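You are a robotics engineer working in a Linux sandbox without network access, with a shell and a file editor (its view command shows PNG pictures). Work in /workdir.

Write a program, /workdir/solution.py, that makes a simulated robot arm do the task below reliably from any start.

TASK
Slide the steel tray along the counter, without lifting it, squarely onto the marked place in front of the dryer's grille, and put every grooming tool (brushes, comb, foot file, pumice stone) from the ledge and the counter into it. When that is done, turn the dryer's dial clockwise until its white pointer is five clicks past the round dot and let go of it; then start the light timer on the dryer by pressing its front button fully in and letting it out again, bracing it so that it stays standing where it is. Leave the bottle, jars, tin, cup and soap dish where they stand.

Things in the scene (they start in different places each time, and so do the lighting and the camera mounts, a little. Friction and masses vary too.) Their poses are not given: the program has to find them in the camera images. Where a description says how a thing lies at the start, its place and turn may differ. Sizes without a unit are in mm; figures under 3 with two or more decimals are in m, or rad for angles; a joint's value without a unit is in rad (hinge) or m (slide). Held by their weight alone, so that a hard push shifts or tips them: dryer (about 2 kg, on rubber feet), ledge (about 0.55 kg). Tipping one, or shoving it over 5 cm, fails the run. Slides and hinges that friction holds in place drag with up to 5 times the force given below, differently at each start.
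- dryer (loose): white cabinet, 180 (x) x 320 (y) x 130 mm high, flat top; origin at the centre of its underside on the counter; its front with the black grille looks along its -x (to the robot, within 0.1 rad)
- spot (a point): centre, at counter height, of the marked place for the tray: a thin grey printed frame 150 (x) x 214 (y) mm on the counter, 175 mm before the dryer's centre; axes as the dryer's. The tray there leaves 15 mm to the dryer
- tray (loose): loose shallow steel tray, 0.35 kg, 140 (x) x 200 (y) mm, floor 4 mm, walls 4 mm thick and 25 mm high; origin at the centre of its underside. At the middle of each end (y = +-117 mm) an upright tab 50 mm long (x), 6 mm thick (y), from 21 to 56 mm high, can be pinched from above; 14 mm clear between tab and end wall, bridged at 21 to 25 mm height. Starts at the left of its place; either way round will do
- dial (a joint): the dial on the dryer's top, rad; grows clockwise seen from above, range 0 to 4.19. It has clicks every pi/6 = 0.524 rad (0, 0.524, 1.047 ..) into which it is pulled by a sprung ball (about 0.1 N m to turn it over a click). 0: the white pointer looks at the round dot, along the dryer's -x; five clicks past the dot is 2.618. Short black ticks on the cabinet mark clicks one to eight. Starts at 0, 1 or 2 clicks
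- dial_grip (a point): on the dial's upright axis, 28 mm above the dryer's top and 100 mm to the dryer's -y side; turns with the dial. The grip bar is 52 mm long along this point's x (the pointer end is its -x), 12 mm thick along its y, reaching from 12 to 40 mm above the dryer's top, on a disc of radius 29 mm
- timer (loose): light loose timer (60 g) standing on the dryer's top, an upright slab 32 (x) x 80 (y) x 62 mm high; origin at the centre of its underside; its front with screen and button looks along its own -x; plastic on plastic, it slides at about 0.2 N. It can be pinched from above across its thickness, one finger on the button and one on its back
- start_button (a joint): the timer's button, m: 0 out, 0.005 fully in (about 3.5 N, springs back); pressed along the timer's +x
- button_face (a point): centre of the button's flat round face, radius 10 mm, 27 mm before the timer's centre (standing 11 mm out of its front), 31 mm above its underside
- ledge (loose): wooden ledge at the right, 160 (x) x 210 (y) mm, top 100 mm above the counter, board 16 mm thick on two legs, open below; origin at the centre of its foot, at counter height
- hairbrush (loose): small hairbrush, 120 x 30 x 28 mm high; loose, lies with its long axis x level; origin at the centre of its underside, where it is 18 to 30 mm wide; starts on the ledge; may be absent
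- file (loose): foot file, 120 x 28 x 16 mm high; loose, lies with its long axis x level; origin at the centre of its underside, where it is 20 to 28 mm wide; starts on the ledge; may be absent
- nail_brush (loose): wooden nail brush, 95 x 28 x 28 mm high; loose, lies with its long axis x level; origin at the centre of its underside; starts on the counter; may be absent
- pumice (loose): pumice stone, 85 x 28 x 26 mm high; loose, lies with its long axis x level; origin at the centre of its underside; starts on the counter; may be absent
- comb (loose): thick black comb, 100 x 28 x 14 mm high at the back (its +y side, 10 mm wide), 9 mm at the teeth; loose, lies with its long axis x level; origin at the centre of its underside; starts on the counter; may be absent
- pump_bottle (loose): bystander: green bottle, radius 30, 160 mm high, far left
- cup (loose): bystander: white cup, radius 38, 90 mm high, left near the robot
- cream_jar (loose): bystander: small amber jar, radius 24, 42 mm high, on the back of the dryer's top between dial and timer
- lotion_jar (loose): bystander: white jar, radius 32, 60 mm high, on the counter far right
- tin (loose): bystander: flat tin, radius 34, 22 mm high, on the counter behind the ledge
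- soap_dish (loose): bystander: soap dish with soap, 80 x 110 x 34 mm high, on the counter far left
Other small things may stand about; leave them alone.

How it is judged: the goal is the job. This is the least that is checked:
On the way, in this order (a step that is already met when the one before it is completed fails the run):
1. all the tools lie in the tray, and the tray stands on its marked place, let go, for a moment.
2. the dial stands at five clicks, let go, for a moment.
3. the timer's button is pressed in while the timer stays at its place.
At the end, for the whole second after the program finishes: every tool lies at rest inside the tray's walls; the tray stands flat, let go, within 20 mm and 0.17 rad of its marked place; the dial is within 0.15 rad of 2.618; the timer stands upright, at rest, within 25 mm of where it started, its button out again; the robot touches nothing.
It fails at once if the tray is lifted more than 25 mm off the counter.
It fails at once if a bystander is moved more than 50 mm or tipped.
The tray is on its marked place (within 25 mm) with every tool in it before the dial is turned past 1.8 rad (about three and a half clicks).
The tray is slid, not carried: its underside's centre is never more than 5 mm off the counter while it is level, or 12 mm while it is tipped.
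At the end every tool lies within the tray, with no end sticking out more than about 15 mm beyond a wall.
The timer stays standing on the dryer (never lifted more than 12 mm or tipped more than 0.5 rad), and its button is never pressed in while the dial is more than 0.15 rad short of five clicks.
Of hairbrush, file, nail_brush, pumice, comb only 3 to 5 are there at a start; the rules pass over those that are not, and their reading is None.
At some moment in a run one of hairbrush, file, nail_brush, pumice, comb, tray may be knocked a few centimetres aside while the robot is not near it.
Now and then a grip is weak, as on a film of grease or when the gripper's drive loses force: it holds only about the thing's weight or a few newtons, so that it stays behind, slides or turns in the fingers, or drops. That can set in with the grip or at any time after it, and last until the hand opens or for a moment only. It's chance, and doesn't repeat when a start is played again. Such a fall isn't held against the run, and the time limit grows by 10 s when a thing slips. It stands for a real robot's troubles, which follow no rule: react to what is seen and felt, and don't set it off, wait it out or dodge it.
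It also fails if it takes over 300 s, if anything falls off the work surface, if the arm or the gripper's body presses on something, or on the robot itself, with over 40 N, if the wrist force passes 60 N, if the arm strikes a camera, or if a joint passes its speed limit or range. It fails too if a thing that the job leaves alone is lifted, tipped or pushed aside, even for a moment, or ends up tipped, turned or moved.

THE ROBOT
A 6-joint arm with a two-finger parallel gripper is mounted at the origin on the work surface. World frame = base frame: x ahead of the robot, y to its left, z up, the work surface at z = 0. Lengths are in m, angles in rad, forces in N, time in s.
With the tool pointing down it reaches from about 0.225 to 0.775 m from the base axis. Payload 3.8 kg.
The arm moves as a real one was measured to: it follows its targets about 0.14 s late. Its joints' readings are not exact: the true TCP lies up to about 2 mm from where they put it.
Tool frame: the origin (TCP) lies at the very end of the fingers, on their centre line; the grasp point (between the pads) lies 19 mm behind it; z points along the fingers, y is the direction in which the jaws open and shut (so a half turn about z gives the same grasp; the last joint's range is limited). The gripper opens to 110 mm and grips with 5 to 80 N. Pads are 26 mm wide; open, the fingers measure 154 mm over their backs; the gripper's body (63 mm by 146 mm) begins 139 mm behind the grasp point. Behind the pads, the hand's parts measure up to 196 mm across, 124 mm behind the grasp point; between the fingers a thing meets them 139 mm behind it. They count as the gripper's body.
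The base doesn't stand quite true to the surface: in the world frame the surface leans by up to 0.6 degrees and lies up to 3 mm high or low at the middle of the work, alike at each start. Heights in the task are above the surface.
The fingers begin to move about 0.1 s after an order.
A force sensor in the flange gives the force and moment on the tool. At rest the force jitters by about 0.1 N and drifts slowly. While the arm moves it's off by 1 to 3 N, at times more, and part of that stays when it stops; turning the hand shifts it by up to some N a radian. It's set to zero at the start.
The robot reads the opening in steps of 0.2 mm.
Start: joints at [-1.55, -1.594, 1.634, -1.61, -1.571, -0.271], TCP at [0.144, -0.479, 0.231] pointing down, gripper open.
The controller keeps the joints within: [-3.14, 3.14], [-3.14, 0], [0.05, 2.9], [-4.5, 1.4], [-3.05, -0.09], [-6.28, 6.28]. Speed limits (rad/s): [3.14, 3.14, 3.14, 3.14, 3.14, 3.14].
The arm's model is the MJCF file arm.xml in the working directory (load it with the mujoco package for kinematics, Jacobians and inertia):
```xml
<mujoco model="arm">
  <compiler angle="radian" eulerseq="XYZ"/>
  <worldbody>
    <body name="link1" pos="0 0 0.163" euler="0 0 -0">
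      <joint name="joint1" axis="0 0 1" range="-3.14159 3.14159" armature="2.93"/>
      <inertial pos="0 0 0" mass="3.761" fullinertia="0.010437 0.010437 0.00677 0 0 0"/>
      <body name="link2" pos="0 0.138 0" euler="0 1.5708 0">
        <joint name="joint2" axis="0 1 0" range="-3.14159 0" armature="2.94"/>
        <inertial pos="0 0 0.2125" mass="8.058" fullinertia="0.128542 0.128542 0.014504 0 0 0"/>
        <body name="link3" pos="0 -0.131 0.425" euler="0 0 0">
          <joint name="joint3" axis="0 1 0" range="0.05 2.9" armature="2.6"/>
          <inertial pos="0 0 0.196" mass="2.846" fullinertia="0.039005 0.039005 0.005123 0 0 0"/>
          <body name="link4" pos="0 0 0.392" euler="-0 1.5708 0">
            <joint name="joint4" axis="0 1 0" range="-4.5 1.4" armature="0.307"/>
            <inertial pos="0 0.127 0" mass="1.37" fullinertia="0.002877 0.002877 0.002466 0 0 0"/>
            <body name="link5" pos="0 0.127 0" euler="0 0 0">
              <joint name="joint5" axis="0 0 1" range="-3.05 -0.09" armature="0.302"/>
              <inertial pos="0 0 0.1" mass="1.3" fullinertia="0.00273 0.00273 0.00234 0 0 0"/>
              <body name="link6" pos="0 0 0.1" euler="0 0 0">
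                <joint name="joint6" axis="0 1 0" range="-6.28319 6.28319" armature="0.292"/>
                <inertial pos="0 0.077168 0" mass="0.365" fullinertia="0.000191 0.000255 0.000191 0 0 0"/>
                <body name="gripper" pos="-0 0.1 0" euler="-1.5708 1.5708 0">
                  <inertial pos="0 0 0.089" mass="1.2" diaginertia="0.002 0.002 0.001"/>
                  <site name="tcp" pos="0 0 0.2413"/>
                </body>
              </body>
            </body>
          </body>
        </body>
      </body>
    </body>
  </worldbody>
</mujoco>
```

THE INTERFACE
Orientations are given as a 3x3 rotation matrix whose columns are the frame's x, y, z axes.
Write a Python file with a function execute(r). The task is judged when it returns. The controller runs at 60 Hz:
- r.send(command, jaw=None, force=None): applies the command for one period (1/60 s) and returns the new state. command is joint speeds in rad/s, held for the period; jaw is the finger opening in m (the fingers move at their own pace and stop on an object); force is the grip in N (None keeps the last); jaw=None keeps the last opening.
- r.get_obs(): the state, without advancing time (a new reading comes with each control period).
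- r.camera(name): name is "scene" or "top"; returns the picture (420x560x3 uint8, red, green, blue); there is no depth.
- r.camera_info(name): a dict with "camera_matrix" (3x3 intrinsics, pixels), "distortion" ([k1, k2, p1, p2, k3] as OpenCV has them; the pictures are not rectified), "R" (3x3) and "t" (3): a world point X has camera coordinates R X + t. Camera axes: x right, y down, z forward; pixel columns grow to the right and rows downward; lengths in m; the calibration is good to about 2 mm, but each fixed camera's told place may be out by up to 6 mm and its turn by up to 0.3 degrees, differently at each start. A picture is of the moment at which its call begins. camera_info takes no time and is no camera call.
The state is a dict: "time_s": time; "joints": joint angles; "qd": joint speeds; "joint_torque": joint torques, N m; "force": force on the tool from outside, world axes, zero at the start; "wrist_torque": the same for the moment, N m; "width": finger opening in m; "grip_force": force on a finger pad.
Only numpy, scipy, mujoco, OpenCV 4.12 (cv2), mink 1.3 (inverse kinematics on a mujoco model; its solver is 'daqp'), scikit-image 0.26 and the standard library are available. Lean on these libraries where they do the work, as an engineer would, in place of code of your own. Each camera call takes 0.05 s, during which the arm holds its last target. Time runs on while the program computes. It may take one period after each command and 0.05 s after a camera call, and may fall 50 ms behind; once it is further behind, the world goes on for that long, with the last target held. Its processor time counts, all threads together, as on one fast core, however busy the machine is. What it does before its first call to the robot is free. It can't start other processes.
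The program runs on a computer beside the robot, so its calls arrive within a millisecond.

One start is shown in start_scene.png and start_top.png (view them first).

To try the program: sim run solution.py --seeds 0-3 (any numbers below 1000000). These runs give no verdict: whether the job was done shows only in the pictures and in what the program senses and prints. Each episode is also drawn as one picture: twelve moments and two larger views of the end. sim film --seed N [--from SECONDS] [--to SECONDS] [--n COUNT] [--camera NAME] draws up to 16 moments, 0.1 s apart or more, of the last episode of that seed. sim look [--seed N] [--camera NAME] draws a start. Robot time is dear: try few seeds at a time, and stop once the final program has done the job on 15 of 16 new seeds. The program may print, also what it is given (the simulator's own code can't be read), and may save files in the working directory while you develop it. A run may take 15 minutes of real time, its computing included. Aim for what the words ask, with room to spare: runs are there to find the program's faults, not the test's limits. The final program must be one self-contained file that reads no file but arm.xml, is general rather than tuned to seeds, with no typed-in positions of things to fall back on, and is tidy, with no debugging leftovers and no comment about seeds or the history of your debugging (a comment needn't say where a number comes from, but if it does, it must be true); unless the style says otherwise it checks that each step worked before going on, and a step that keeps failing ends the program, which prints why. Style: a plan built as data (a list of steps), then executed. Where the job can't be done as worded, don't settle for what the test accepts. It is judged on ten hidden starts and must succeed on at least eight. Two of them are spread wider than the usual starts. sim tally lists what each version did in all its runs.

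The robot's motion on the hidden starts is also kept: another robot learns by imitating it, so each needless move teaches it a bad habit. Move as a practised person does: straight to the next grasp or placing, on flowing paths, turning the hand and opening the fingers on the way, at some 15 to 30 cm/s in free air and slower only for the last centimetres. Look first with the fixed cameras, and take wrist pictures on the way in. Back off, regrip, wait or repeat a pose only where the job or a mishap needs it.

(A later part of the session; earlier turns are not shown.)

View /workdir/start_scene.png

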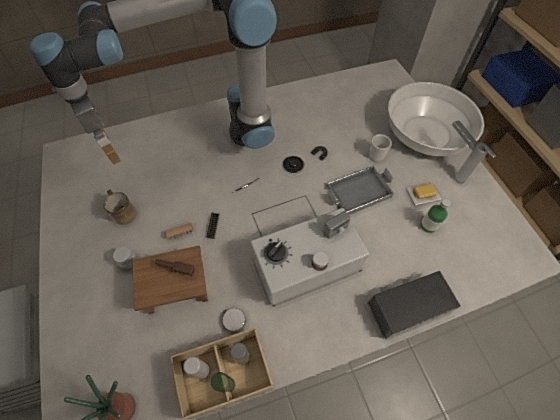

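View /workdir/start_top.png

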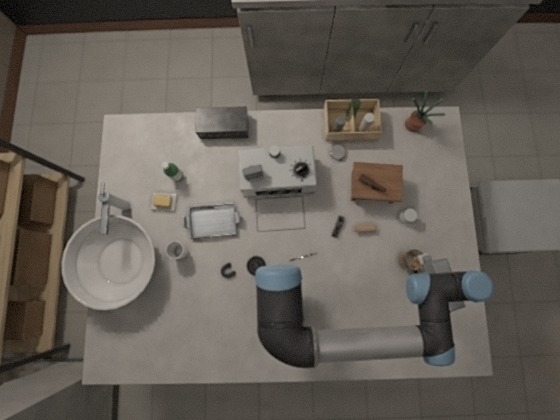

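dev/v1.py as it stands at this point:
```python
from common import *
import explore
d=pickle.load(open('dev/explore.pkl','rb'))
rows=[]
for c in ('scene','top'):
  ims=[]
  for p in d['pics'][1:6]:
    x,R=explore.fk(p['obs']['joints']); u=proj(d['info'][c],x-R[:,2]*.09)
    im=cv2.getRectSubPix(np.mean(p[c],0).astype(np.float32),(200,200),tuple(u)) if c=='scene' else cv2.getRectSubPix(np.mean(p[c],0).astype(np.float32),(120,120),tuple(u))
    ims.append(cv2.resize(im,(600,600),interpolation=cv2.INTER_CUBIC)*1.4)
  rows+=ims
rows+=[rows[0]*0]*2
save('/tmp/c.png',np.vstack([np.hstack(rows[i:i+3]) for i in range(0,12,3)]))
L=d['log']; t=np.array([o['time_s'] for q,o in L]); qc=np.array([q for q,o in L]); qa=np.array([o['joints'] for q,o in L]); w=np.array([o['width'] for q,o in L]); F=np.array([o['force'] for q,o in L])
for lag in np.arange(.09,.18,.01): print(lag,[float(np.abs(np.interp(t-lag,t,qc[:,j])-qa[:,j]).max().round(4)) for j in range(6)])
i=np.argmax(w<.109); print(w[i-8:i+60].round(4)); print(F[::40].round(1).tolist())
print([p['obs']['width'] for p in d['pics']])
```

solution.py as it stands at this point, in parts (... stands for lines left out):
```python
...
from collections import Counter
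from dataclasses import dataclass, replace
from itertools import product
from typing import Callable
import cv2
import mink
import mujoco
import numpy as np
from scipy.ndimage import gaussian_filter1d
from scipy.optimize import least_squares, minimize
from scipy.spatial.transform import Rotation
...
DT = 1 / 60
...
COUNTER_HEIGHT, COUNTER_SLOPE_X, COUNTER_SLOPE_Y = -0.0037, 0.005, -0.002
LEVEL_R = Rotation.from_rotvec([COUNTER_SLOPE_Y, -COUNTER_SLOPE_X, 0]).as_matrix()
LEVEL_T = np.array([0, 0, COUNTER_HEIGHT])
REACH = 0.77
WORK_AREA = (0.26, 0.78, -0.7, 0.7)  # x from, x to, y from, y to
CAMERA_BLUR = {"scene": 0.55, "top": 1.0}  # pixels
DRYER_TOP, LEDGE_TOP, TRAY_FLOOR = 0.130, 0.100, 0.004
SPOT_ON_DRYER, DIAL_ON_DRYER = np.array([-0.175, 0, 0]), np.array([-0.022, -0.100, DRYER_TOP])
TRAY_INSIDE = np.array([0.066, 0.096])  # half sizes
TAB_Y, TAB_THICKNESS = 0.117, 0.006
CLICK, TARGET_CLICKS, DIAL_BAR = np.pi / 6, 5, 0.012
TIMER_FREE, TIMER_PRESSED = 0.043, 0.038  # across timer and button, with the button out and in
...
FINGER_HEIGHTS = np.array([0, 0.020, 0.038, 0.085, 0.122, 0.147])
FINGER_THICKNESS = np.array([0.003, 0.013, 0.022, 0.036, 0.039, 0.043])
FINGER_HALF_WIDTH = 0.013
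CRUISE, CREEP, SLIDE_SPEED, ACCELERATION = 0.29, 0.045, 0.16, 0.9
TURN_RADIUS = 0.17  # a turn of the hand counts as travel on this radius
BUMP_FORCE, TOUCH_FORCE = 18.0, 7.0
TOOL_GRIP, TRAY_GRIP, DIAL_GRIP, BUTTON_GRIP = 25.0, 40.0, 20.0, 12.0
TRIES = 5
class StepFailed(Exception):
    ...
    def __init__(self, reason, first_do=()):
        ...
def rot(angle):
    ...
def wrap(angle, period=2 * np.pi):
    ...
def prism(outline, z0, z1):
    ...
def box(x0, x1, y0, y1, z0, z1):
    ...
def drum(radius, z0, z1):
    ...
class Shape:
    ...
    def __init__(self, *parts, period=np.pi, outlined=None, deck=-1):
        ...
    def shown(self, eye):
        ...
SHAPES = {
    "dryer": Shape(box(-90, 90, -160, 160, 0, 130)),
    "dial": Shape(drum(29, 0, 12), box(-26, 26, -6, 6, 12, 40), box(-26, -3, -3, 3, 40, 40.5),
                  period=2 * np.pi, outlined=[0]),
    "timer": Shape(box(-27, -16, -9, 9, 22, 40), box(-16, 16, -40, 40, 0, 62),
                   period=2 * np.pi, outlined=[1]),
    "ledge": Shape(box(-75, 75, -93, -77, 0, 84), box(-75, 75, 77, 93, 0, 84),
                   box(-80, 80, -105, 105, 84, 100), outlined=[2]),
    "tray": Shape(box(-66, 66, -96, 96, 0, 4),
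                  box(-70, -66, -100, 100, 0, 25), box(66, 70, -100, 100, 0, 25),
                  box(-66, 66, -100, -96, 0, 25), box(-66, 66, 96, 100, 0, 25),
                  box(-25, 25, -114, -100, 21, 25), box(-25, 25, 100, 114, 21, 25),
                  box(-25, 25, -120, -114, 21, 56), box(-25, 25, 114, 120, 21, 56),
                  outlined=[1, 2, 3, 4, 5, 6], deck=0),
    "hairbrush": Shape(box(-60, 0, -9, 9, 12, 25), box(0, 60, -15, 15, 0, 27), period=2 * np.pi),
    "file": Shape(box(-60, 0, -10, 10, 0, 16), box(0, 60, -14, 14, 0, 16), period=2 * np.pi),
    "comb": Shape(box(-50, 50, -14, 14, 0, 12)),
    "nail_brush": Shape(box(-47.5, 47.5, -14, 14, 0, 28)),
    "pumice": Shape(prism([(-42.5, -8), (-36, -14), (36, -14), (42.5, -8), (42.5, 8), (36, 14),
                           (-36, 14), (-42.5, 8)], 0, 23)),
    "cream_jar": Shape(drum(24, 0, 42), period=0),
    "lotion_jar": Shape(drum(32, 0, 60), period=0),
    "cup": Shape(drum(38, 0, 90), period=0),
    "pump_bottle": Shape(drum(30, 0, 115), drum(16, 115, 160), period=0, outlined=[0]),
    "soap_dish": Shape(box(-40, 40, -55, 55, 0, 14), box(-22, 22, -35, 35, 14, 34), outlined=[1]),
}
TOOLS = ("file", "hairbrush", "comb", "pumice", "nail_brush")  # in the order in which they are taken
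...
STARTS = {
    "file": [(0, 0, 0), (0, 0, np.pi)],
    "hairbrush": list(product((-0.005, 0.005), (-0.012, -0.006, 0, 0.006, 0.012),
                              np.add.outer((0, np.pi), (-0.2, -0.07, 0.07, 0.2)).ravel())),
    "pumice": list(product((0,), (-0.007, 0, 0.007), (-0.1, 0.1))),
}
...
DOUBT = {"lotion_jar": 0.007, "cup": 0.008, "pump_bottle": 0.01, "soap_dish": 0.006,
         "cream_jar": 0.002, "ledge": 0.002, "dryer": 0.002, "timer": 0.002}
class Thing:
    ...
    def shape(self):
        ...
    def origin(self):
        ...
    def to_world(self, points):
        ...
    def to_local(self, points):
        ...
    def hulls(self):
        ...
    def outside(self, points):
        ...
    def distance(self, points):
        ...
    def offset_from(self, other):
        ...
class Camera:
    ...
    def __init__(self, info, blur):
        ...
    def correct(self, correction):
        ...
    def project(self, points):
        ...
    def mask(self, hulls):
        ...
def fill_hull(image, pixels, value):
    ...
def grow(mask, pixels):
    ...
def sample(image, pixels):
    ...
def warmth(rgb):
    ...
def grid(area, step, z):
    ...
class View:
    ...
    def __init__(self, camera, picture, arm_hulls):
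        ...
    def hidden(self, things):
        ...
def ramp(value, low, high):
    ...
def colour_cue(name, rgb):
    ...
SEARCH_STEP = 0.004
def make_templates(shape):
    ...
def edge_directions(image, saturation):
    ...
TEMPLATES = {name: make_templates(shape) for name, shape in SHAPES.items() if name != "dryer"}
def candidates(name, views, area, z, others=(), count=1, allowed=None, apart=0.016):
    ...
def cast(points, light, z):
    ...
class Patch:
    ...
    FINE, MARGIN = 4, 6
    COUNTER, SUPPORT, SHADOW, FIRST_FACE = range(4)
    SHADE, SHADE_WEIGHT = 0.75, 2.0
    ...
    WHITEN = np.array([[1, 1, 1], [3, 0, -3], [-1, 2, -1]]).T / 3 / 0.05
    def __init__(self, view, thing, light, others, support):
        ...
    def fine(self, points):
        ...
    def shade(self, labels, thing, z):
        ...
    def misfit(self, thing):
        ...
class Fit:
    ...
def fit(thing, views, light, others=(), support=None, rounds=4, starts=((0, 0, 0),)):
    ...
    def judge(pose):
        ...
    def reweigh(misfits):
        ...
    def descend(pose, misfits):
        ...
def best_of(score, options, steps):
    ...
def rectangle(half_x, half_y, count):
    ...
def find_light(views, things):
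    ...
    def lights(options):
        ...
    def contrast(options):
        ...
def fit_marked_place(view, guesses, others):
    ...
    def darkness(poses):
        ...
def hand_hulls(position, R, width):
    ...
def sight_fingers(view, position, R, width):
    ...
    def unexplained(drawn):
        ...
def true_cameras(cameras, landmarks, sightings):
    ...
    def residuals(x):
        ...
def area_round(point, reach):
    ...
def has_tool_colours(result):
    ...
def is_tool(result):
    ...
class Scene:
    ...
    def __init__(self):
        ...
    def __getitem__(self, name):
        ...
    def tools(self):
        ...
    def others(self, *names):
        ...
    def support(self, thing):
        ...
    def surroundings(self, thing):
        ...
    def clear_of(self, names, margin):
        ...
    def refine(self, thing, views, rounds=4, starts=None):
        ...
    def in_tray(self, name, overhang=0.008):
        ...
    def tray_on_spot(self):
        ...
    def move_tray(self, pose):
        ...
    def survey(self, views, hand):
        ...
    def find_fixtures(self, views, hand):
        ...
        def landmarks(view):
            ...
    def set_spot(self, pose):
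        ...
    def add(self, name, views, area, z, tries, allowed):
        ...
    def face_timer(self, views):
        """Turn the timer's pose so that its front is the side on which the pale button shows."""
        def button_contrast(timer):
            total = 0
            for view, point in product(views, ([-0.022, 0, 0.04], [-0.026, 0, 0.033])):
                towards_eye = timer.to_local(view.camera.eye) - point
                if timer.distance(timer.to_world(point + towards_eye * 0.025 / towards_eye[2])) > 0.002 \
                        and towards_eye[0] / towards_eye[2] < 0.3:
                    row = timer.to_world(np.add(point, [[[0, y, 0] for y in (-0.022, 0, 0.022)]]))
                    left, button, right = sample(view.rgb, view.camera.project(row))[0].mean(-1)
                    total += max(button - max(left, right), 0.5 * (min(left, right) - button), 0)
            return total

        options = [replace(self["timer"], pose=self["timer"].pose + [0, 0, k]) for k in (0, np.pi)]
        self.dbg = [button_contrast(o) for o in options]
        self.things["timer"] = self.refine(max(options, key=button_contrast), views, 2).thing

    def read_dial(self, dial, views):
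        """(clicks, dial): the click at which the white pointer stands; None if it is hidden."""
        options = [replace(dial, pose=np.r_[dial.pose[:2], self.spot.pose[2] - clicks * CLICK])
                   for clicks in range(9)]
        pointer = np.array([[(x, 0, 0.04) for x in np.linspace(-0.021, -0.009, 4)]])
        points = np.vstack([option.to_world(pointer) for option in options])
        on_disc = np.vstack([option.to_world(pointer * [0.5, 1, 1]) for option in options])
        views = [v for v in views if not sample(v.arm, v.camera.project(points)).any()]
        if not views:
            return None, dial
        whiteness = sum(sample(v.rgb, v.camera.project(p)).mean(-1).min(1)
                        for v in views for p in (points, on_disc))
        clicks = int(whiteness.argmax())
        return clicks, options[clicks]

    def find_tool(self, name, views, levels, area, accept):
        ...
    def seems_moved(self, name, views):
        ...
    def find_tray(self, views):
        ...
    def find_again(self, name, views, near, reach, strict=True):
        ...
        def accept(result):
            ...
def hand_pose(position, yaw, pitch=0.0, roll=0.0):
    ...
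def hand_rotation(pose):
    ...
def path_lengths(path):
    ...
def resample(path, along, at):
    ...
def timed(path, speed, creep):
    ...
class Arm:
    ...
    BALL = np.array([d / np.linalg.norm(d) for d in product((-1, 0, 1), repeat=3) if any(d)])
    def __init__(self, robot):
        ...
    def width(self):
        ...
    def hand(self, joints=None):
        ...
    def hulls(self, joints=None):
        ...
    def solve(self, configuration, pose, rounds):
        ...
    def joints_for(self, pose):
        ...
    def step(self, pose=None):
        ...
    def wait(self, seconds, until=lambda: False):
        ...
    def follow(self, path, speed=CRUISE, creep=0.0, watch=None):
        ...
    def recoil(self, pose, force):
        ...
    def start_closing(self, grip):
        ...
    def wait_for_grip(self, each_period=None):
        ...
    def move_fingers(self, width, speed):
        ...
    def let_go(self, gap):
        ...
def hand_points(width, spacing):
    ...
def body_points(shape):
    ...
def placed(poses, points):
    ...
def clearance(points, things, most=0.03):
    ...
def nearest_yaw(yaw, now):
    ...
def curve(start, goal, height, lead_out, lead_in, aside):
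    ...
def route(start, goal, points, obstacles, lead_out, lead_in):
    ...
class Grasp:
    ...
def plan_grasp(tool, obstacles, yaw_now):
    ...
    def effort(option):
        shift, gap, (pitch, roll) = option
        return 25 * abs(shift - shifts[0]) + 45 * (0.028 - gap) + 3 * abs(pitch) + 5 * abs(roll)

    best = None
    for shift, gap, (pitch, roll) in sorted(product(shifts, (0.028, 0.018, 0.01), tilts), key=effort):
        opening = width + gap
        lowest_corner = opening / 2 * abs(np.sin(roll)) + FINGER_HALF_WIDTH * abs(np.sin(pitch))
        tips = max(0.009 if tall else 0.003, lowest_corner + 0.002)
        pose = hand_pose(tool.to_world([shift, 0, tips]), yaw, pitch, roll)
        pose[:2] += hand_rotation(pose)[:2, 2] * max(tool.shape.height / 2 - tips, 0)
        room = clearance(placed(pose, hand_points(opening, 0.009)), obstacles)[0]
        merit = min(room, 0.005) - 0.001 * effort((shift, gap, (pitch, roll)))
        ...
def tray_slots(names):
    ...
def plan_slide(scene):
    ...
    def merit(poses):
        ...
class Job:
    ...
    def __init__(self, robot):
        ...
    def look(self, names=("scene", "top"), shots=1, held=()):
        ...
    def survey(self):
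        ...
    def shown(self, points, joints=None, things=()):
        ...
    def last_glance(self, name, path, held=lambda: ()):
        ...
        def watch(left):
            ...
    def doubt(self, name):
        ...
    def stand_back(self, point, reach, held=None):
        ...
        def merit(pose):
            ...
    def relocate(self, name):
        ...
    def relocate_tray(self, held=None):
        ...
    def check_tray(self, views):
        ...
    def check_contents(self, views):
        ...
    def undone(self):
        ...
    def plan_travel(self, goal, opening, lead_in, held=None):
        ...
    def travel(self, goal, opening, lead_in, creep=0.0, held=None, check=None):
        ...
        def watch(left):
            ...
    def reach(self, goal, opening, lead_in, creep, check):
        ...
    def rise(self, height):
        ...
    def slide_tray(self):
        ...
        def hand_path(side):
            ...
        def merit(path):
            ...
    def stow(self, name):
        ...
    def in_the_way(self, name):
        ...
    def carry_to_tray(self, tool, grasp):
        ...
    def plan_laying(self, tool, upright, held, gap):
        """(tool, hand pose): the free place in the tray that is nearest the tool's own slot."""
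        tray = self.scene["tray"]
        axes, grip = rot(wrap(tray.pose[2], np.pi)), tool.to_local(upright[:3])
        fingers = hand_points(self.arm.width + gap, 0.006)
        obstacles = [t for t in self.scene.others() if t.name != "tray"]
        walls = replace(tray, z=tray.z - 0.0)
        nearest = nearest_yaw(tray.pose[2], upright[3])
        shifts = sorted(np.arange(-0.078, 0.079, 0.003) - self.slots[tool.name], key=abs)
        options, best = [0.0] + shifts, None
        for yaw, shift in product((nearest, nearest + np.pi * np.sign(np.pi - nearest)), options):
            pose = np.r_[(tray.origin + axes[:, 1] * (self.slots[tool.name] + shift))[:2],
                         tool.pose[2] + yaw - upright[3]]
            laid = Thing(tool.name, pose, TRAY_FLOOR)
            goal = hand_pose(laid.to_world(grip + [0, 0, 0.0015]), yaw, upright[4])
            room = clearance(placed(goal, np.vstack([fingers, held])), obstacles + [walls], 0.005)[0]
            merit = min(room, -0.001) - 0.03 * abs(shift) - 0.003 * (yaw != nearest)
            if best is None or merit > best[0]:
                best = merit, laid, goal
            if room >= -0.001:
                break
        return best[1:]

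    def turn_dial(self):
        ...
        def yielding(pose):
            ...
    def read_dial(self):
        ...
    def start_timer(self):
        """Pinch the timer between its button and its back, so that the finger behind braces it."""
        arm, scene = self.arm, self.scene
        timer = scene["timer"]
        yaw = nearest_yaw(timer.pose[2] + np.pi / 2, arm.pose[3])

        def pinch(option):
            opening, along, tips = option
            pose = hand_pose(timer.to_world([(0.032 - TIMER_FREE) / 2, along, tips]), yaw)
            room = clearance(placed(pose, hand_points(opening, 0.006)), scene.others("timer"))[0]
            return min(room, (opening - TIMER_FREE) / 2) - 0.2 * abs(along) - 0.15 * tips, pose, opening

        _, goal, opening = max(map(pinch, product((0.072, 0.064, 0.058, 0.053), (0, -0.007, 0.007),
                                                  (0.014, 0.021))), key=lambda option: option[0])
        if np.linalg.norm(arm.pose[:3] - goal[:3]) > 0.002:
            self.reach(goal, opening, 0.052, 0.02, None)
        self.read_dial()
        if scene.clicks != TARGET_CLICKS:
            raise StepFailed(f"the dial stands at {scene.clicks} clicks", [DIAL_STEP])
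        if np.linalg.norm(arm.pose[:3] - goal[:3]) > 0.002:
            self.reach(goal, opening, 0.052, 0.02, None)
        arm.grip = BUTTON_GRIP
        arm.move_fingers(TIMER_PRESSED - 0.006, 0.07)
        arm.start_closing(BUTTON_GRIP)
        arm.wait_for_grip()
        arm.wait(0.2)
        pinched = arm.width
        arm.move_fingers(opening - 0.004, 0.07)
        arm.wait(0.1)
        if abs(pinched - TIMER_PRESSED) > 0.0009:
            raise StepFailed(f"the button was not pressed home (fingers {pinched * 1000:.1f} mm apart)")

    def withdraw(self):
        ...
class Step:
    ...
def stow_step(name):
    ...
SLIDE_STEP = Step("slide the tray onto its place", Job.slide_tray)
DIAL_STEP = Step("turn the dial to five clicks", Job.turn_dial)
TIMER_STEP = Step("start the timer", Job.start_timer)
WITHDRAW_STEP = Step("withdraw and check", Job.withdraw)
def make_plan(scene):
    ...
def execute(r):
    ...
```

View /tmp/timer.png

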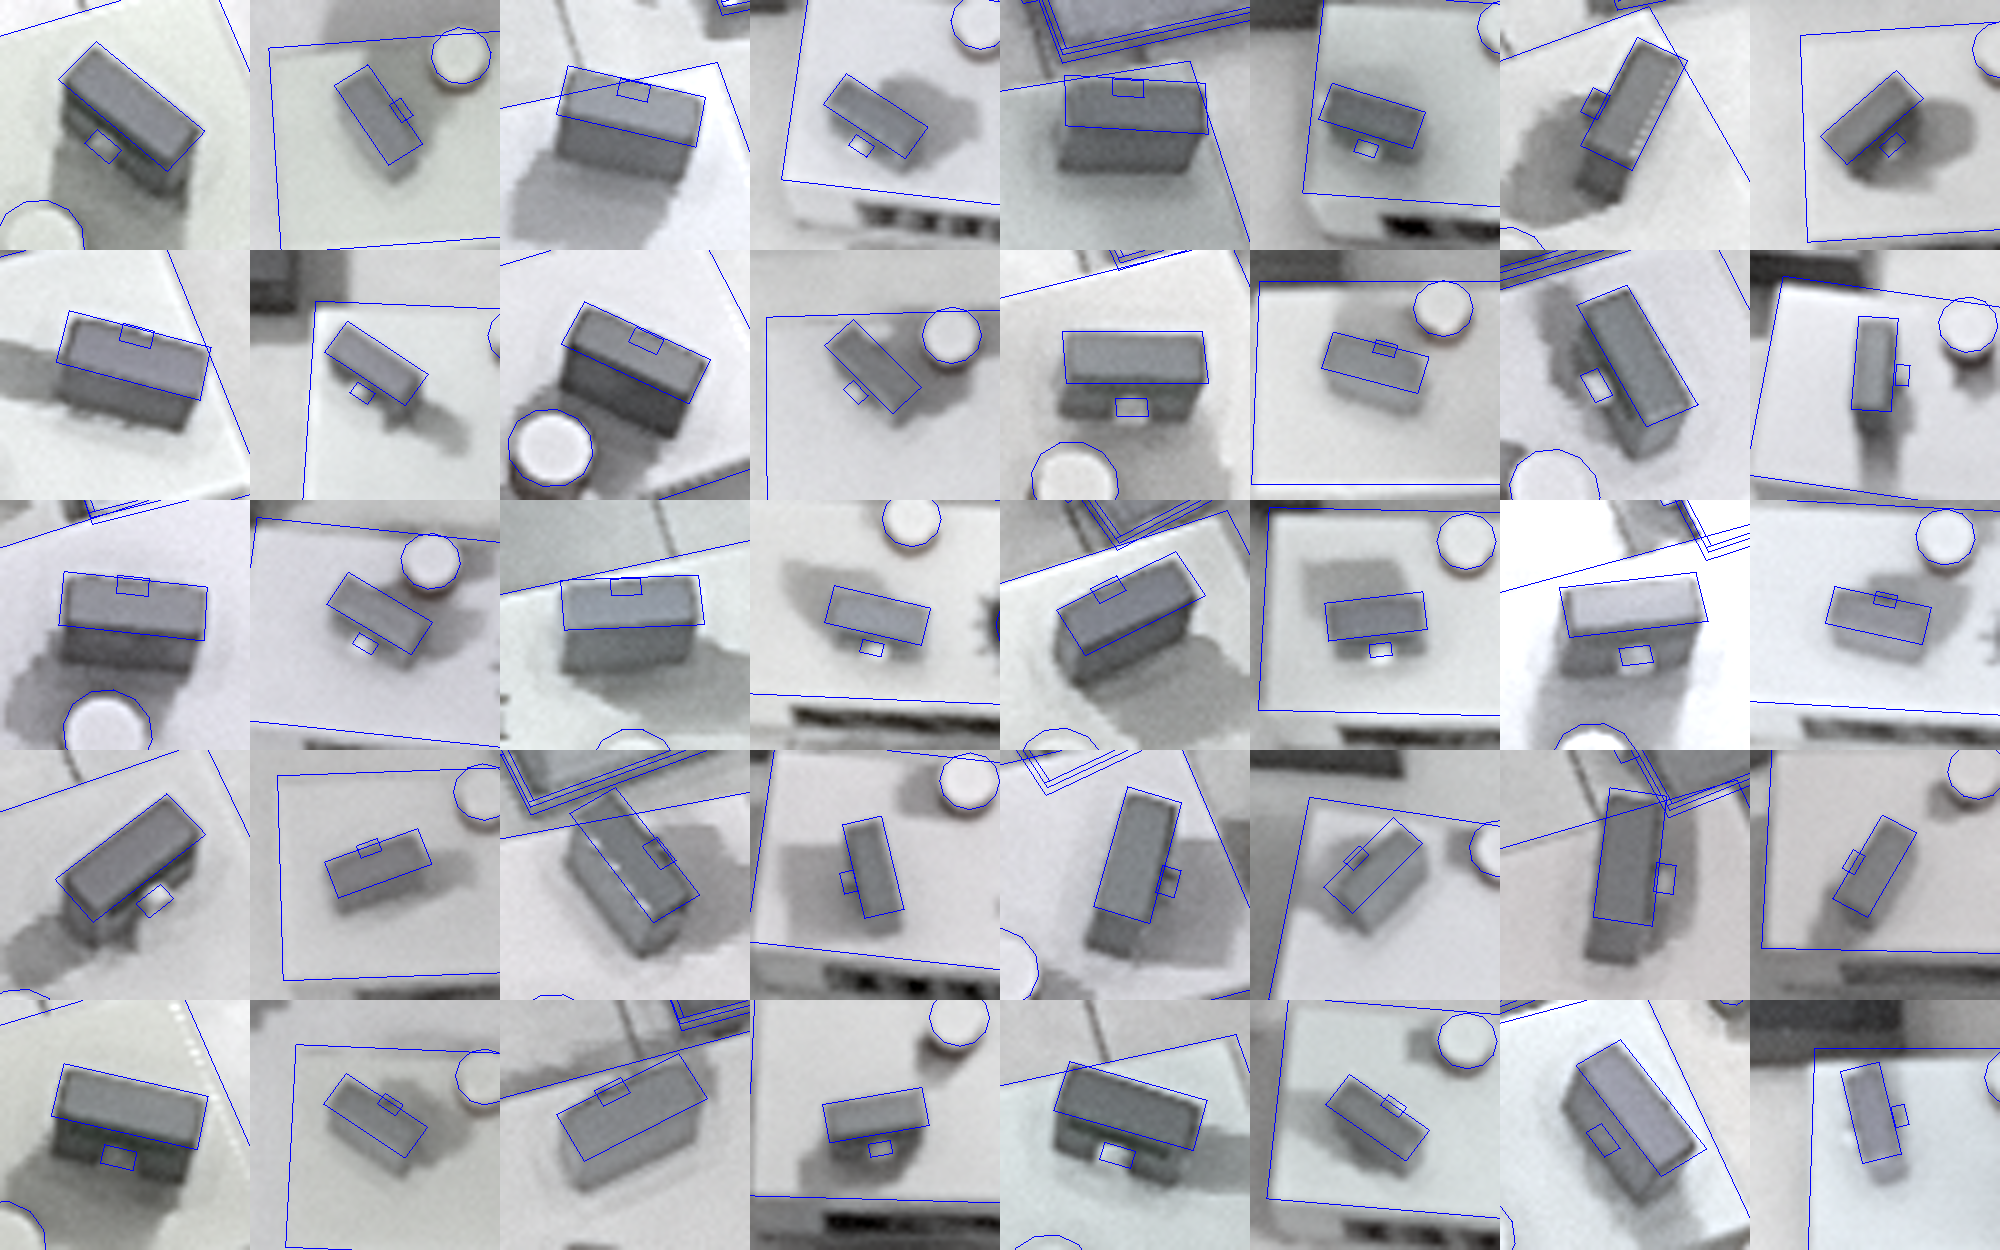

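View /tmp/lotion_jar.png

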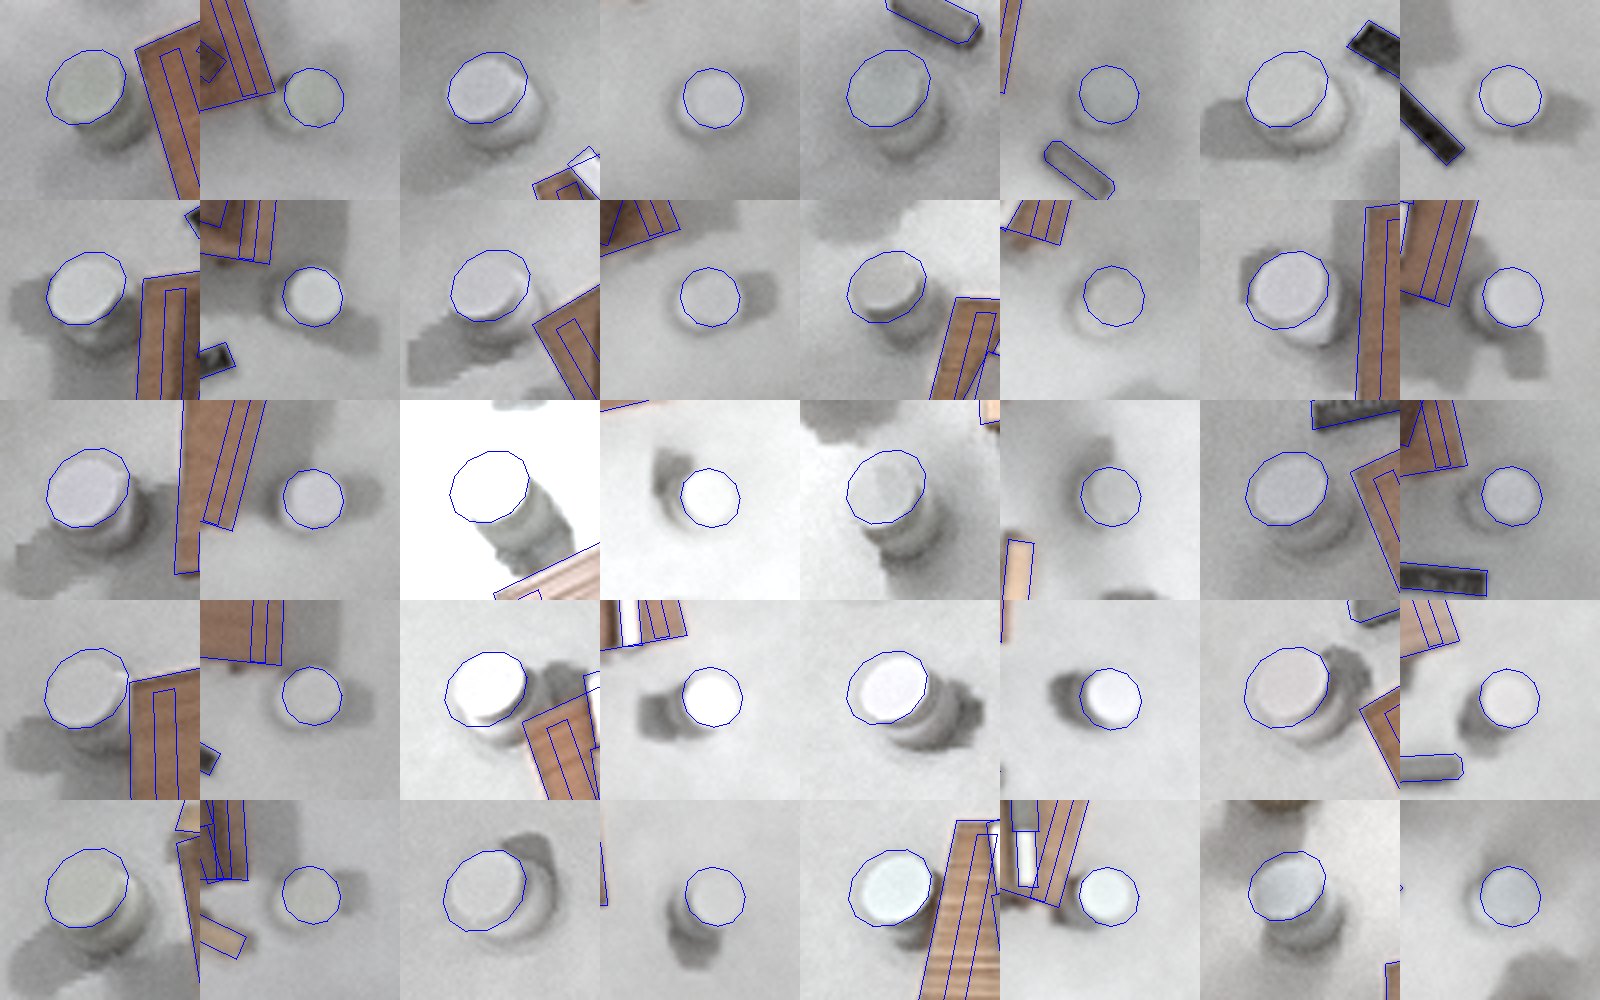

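```bash
cd /workdir; export OPENBLAS_NUM_THREADS=1 OMP_NUM_THREADS=1; cat > dev/ed.py <<'E'
class F:
    def __init__(s,p='/workdir/solution.py'): s.p=p; s.s=open(p).read()
    def rep(s,a,b):
        assert s.s.count(a)==1,(s.s.count(a),a); s.s=s.s.replace(a,b)
    def cut(s,a,b,new):
        assert s.s.count(a)==1,(s.s.count(a),a); i=s.s.index(a); j=s.s.index(b,i) if b else len(s.s); s.s=s.s[:i]+new+s.s[j:]
    def save(s): open(s.p,'w').write(s.s)
E
cd dev; python - <<'E'
from ed import F
f=F()
f.cut("        def button_contrast(timer):","    def read_dial(self, dial",'''        def evidence(timer):
            total = 0
            for view, point in product(views, ([-0.022, 0, 0.04], [-0.026, 0, 0.033])):
                towards_eye = timer.to_local(view.camera.eye) - point
                facing = -towards_eye[0] / towards_eye[2]
                if facing > -0.2:
                    row = timer.to_world(np.add(point, [[[0, y, 0] for y in (-0.022, 0, 0.022)]]))
                    left, button, right = sample(view.rgb, view.camera.project(row))[0].mean(-1)
                    total += max(button - max(left, right), 0) - 0.06 * ramp(facing, 0, 0.25)
            return total

        options = [replace(self["timer"], pose=self["timer"].pose + [0, 0, k]) for k in (0, np.pi)]
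        self.things["timer"] = self.refine(max(options, key=evidence), views, 2).thing

''')
f.rep("""        room = clearance(placed(pose, hand_points(opening, 0.009)), obstacles)[0]
""","""        points = np.maximum(placed(pose, hand_points(opening, 0.009)), [-9, -9, tool.z + 0.009])
        room = clearance(points, obstacles)[0]
""")
f.rep("product((0.072, 0.064, 0.058, 0.053)","product((0.08, 0.072, 0.064, 0.058, 0.053)")
f.rep("""        obstacles = [t for t in self.scene.others() if t.name != "tray"]
        walls = replace(tray, z=tray.z - 0.0)
""","")
f.rep("obstacles + [walls], 0.005","self.scene.others(), 0.005")
f.save()
E
cd ..; cat > dev/dry.py <<'E'
import sys,glob,pickle,time,io,contextlib; sys.path.insert(0,'/workdir')
import numpy as np, solution as so
from multiprocessing import Pool
class Fake:
    def __init__(s,d): s.d=d; s.q=d['obs']['joints'].copy(); s.t=0; s.w=.11; s.jaw=.11; s.gf=0; s.L=[]; s.job=None; s.cpu=None; s.gaps=[]; s.k=0; s.obj=0
    def get_obs(s): return dict(joints=s.q.copy(),force=np.zeros(3),time_s=s.t,width=s.w,grip_force=s.gf)
    def send(s,v,jaw=None,force=None):
        if s.cpu and time.process_time()-s.cpu>.05: s.gaps.append((round(s.t,1),round(time.process_time()-s.cpu,2)))
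        s.q=s.q+v/60; s.t+=1/60
        J=s.job; p=J.arm.pose
        stop=.038 if p[2]>.13 and np.linalg.norm(p[:2]-J.scene['timer'].pose[:2])<.03 else .012 if np.linalg.norm(p[:2]-J.scene['dial'].pose[:2])<.02 and p[2]<.15 else .006 if abs(p[2]-.034)<1e-4 else .028
        if s.gf==0: s.obj=min(stop,s.w)
        s.w=max(s.w+np.clip(jaw-s.w,-.004,.004),s.obj if jaw<s.w else 0); s.gf=force if jaw<s.w-.001 and s.w<=s.obj+1e-6 else 0
        s.L.append(np.r_[s.t,s.q,v,p,s.w,np.linalg.norm(J.arm.hand(s.q)[0]-p[:3]),so.clearance(so.placed(p,so.hand_points(s.w,.01)),J.scene.others('tray','dial','timer','ledge','dryer',*so.TOOLS))[0],so.clearance(so.placed(p,so.hand_points(s.w,.01)[lambda_(s.w)]),[J.scene[n] for n in('ledge','dryer')])[0]])
        s.cpu=time.process_time(); return s.get_obs()
    def camera_info(s,c): return s.d[c+'_info']
    def camera(s,c): s.k+=1; return s.d[c][s.k%len(s.d[c])]
def lambda_(w): return so.hand_points(w,.01)[:,2]<-.025
def one(f):
    r=Fake(pickle.load(open(f,'rb'))); init=so.Job.__init__
    def i2(self,rb): init(self,rb); r.job=self
    so.Job.__init__=i2; sm=so.Scene.seems_moved; rd=so.Job.read_dial
    so.Scene.seems_moved=lambda s,n,v: sm(s,n,v) and False
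    so.Job.read_dial=lambda s: setattr(s.scene,'clicks',5)
    b=io.StringIO()
    try:
      with contextlib.redirect_stdout(b): so.execute(r)
    finally: so.Job.__init__=init; so.Scene.seems_moved=sm; so.Job.read_dial=rd
    L=np.array(r.L)
    return '%s T %.1f vmax %.2f q6 %.1f..%.1f q3min %.2f ikerr %.4f room %.3f %.3f zmax %.2f gaps %s\n'%(f[-8:-4],r.t,np.abs(L[:,7:13]).max(),L[:,6].min(),L[:,6].max(),L[:,3].min(),L[:,20].max(),L[:,21].min(),L[:,22].min(),L[200:,15].max(),r.gaps)+''.join(l+'\n' for l in b.getvalue().splitlines() if 'done' not in l),L
if __name__=='__main__':
    R=Pool(4).map(one,sorted(glob.glob(sys.argv[1])))
    for r in R: print(r[0],end='')
    import cv2
    ims=[]
    for _,L in R[:4]:
        im=np.full((900,1000,3),255,np.uint8); P=L[:,13:16]; v=np.linalg.norm(np.diff(P,axis=0),axis=1)*60
        for pts in (np.c_[500-P[:,1]*900,650-P[:,0]*900-0],np.c_[500-P[:,1]*900,780-P[:,2]*900],np.c_[L[1:,0]*22,895-v*350]): cv2.polylines(im,[(pts*16).astype(np.int32)],0,(200,0,0),1,16,4)
        ims.append(im)
    ims+=[ims[0]]*(4-len(ims)); cv2.imwrite('/tmp/c.png',np.vstack([np.hstack(ims[:2]),np.hstack(ims[2:])]))
E
python dev/dry.py 'data/g*.pkl'
```

View /tmp/c.png

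```text
g000 T 36.2 vmax 1.63 q6 -1.7..2.2 q3min 1.19 ikerr 0.0001 room 0.010 0.003 zmax 0.22 gaps [(17.2, 0.05), (22.6, 0.06)]
g001 T 40.7 vmax 1.30 q6 -1.3..2.4 q3min 1.19 ikerr 0.0000 room 0.030 0.026 zmax 0.22 gaps [(6.6, 0.05), (18.6, 0.06), (23.3, 0.07), (27.8, 0.06), (32.3, 0.06)]
g002 T 32.9 vmax 1.30 q6 -1.9..2.4 q3min 1.20 ikerr 0.0000 room 0.007 0.025 zmax 0.25 gaps [(5.8, 0.05), (19.5, 0.05)]
g003 T 43.1 vmax 1.30 q6 -1.8..2.3 q3min 1.32 ikerr 0.0000 room 0.012 0.030 zmax 0.22 gaps [(18.6, 0.05), (24.6, 0.06), (30.1, 0.07)]
g004 T 41.5 vmax 1.30 q6 -1.0..2.3 q3min 1.09 ikerr 0.0000 room 0.030 0.030 zmax 0.25 gaps [(17.8, 0.06), (23.4, 0.08), (28.4, 0.09), (33.3, 0.07)]
g005 T 35.1 vmax 1.30 q6 -1.0..2.3 q3min 1.30 ikerr 0.0000 room 0.009 0.018 zmax 0.22 gaps [(13.5, 0.05), (18.1, 0.07), (22.8, 0.06)]
g006 T 42.4 vmax 1.30 q6 -1.1..2.4 q3min 1.10 ikerr 0.0000 room 0.007 0.025 zmax 0.22 gaps [(19.0, 0.05), (24.2, 0.05), (29.7, 0.07)]
g007 T 37.2 vmax 1.62 q6 -2.3..2.4 q3min 1.17 ikerr 0.0000 room 0.017 0.005 zmax 0.25 gaps [(5.2, 0.05), (17.6, 0.06), (22.8, 0.06)]
g008 T 30.0 vmax 1.79 q6 -2.6..2.3 q3min 1.18 ikerr 0.0001 room 0.007 0.011 zmax 0.22 gaps [(15.0, 0.05), (17.4, 0.06)]
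g009 T 36.5 vmax 1.30 q6 -1.4..2.3 q3min 1.39 ikerr 0.0000 room 0.017 0.020 zmax 0.22 gaps [(24.0, 0.07), (29.1, 0.06)]
g010 T 42.3 vmax 1.30 q6 -1.0..2.3 q3min 1.27 ikerr 0.0000 room 0.030 0.010 zmax 0.25 gaps [(5.8, 0.06), (12.9, 0.06), (18.1, 0.06), (23.2, 0.09), (28.7, 0.1), (34.1, 0.08)]
g011 T 42.9 vmax 1.57 q6 -2.6..2.3 q3min 1.32 ikerr 0.0001 room 0.007 0.006 zmax 0.22 gaps [(6.0, 0.06), (13.2, 0.05), (18.7, 0.06), (24.7, 0.08), (30.1, 0.07)]
g012 T 30.8 vmax 1.48 q6 -2.0..2.1 q3min 1.22 ikerr 0.0000 room 0.030 0.011 zmax 0.22 gaps [(18.1, 0.05)]
g013 T 37.3 vmax 1.52 q6 -1.1..2.4 q3min 1.22 ikerr 0.0000 room 0.030 0.030 zmax 0.22 gaps [(5.2, 0.06), (17.9, 0.06), (23.2, 0.07), (28.6, 0.05)]
g014 T 42.8 vmax 1.57 q6 -2.5..2.4 q3min 1.18 ikerr 0.0001 room 0.030 0.021 zmax 0.22 gaps [(5.7, 0.06), (13.2, 0.05), (17.7, 0.06), (23.7, 0.08), (34.5, 0.06)]
g015 T 38.5 vmax 1.73 q6 -2.4..2.3 q3min 1.22 ikerr 0.0001 room 0.028 0.030 zmax 0.22 gaps [(6.0, 0.05), (12.7, 0.06), (18.4, 0.08), (24.3, 0.09), (29.5, 0.06)]
g016 T 36.9 vmax 1.63 q6 -2.1..2.2 q3min 1.17 ikerr 0.0001 room 0.016 -0.001 zmax 0.22 gaps [(5.9, 0.06), (18.2, 0.05), (23.5, 0.06)]
g017 T 41.4 vmax 1.30 q6 -1.6..2.2 q3min 1.15 ikerr 0.0000 room 0.030 0.012 zmax 0.22 gaps [(13.3, 0.06), (18.4, 0.06), (23.8, 0.07), (28.7, 0.09), (33.4, 0.06)]
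g018 T 36.8 vmax 1.30 q6 -0.8..2.4 q3min 1.20 ikerr 0.0000 room 0.015 0.030 zmax 0.22 gaps [(7.4, 0.06), (9.5, 0.05), (14.4, 0.06), (19.0, 0.08), (24.2, 0.09), (28.9, 0.07)]
g019 T 42.5 vmax 1.55 q6 -1.8..2.4 q3min 1.00 ikerr 0.0001 room 0.030 0.020 zmax 0.22 gaps [(18.0, 0.05), (23.4, 0.06), (28.4, 0.07), (33.3, 0.05)]
```

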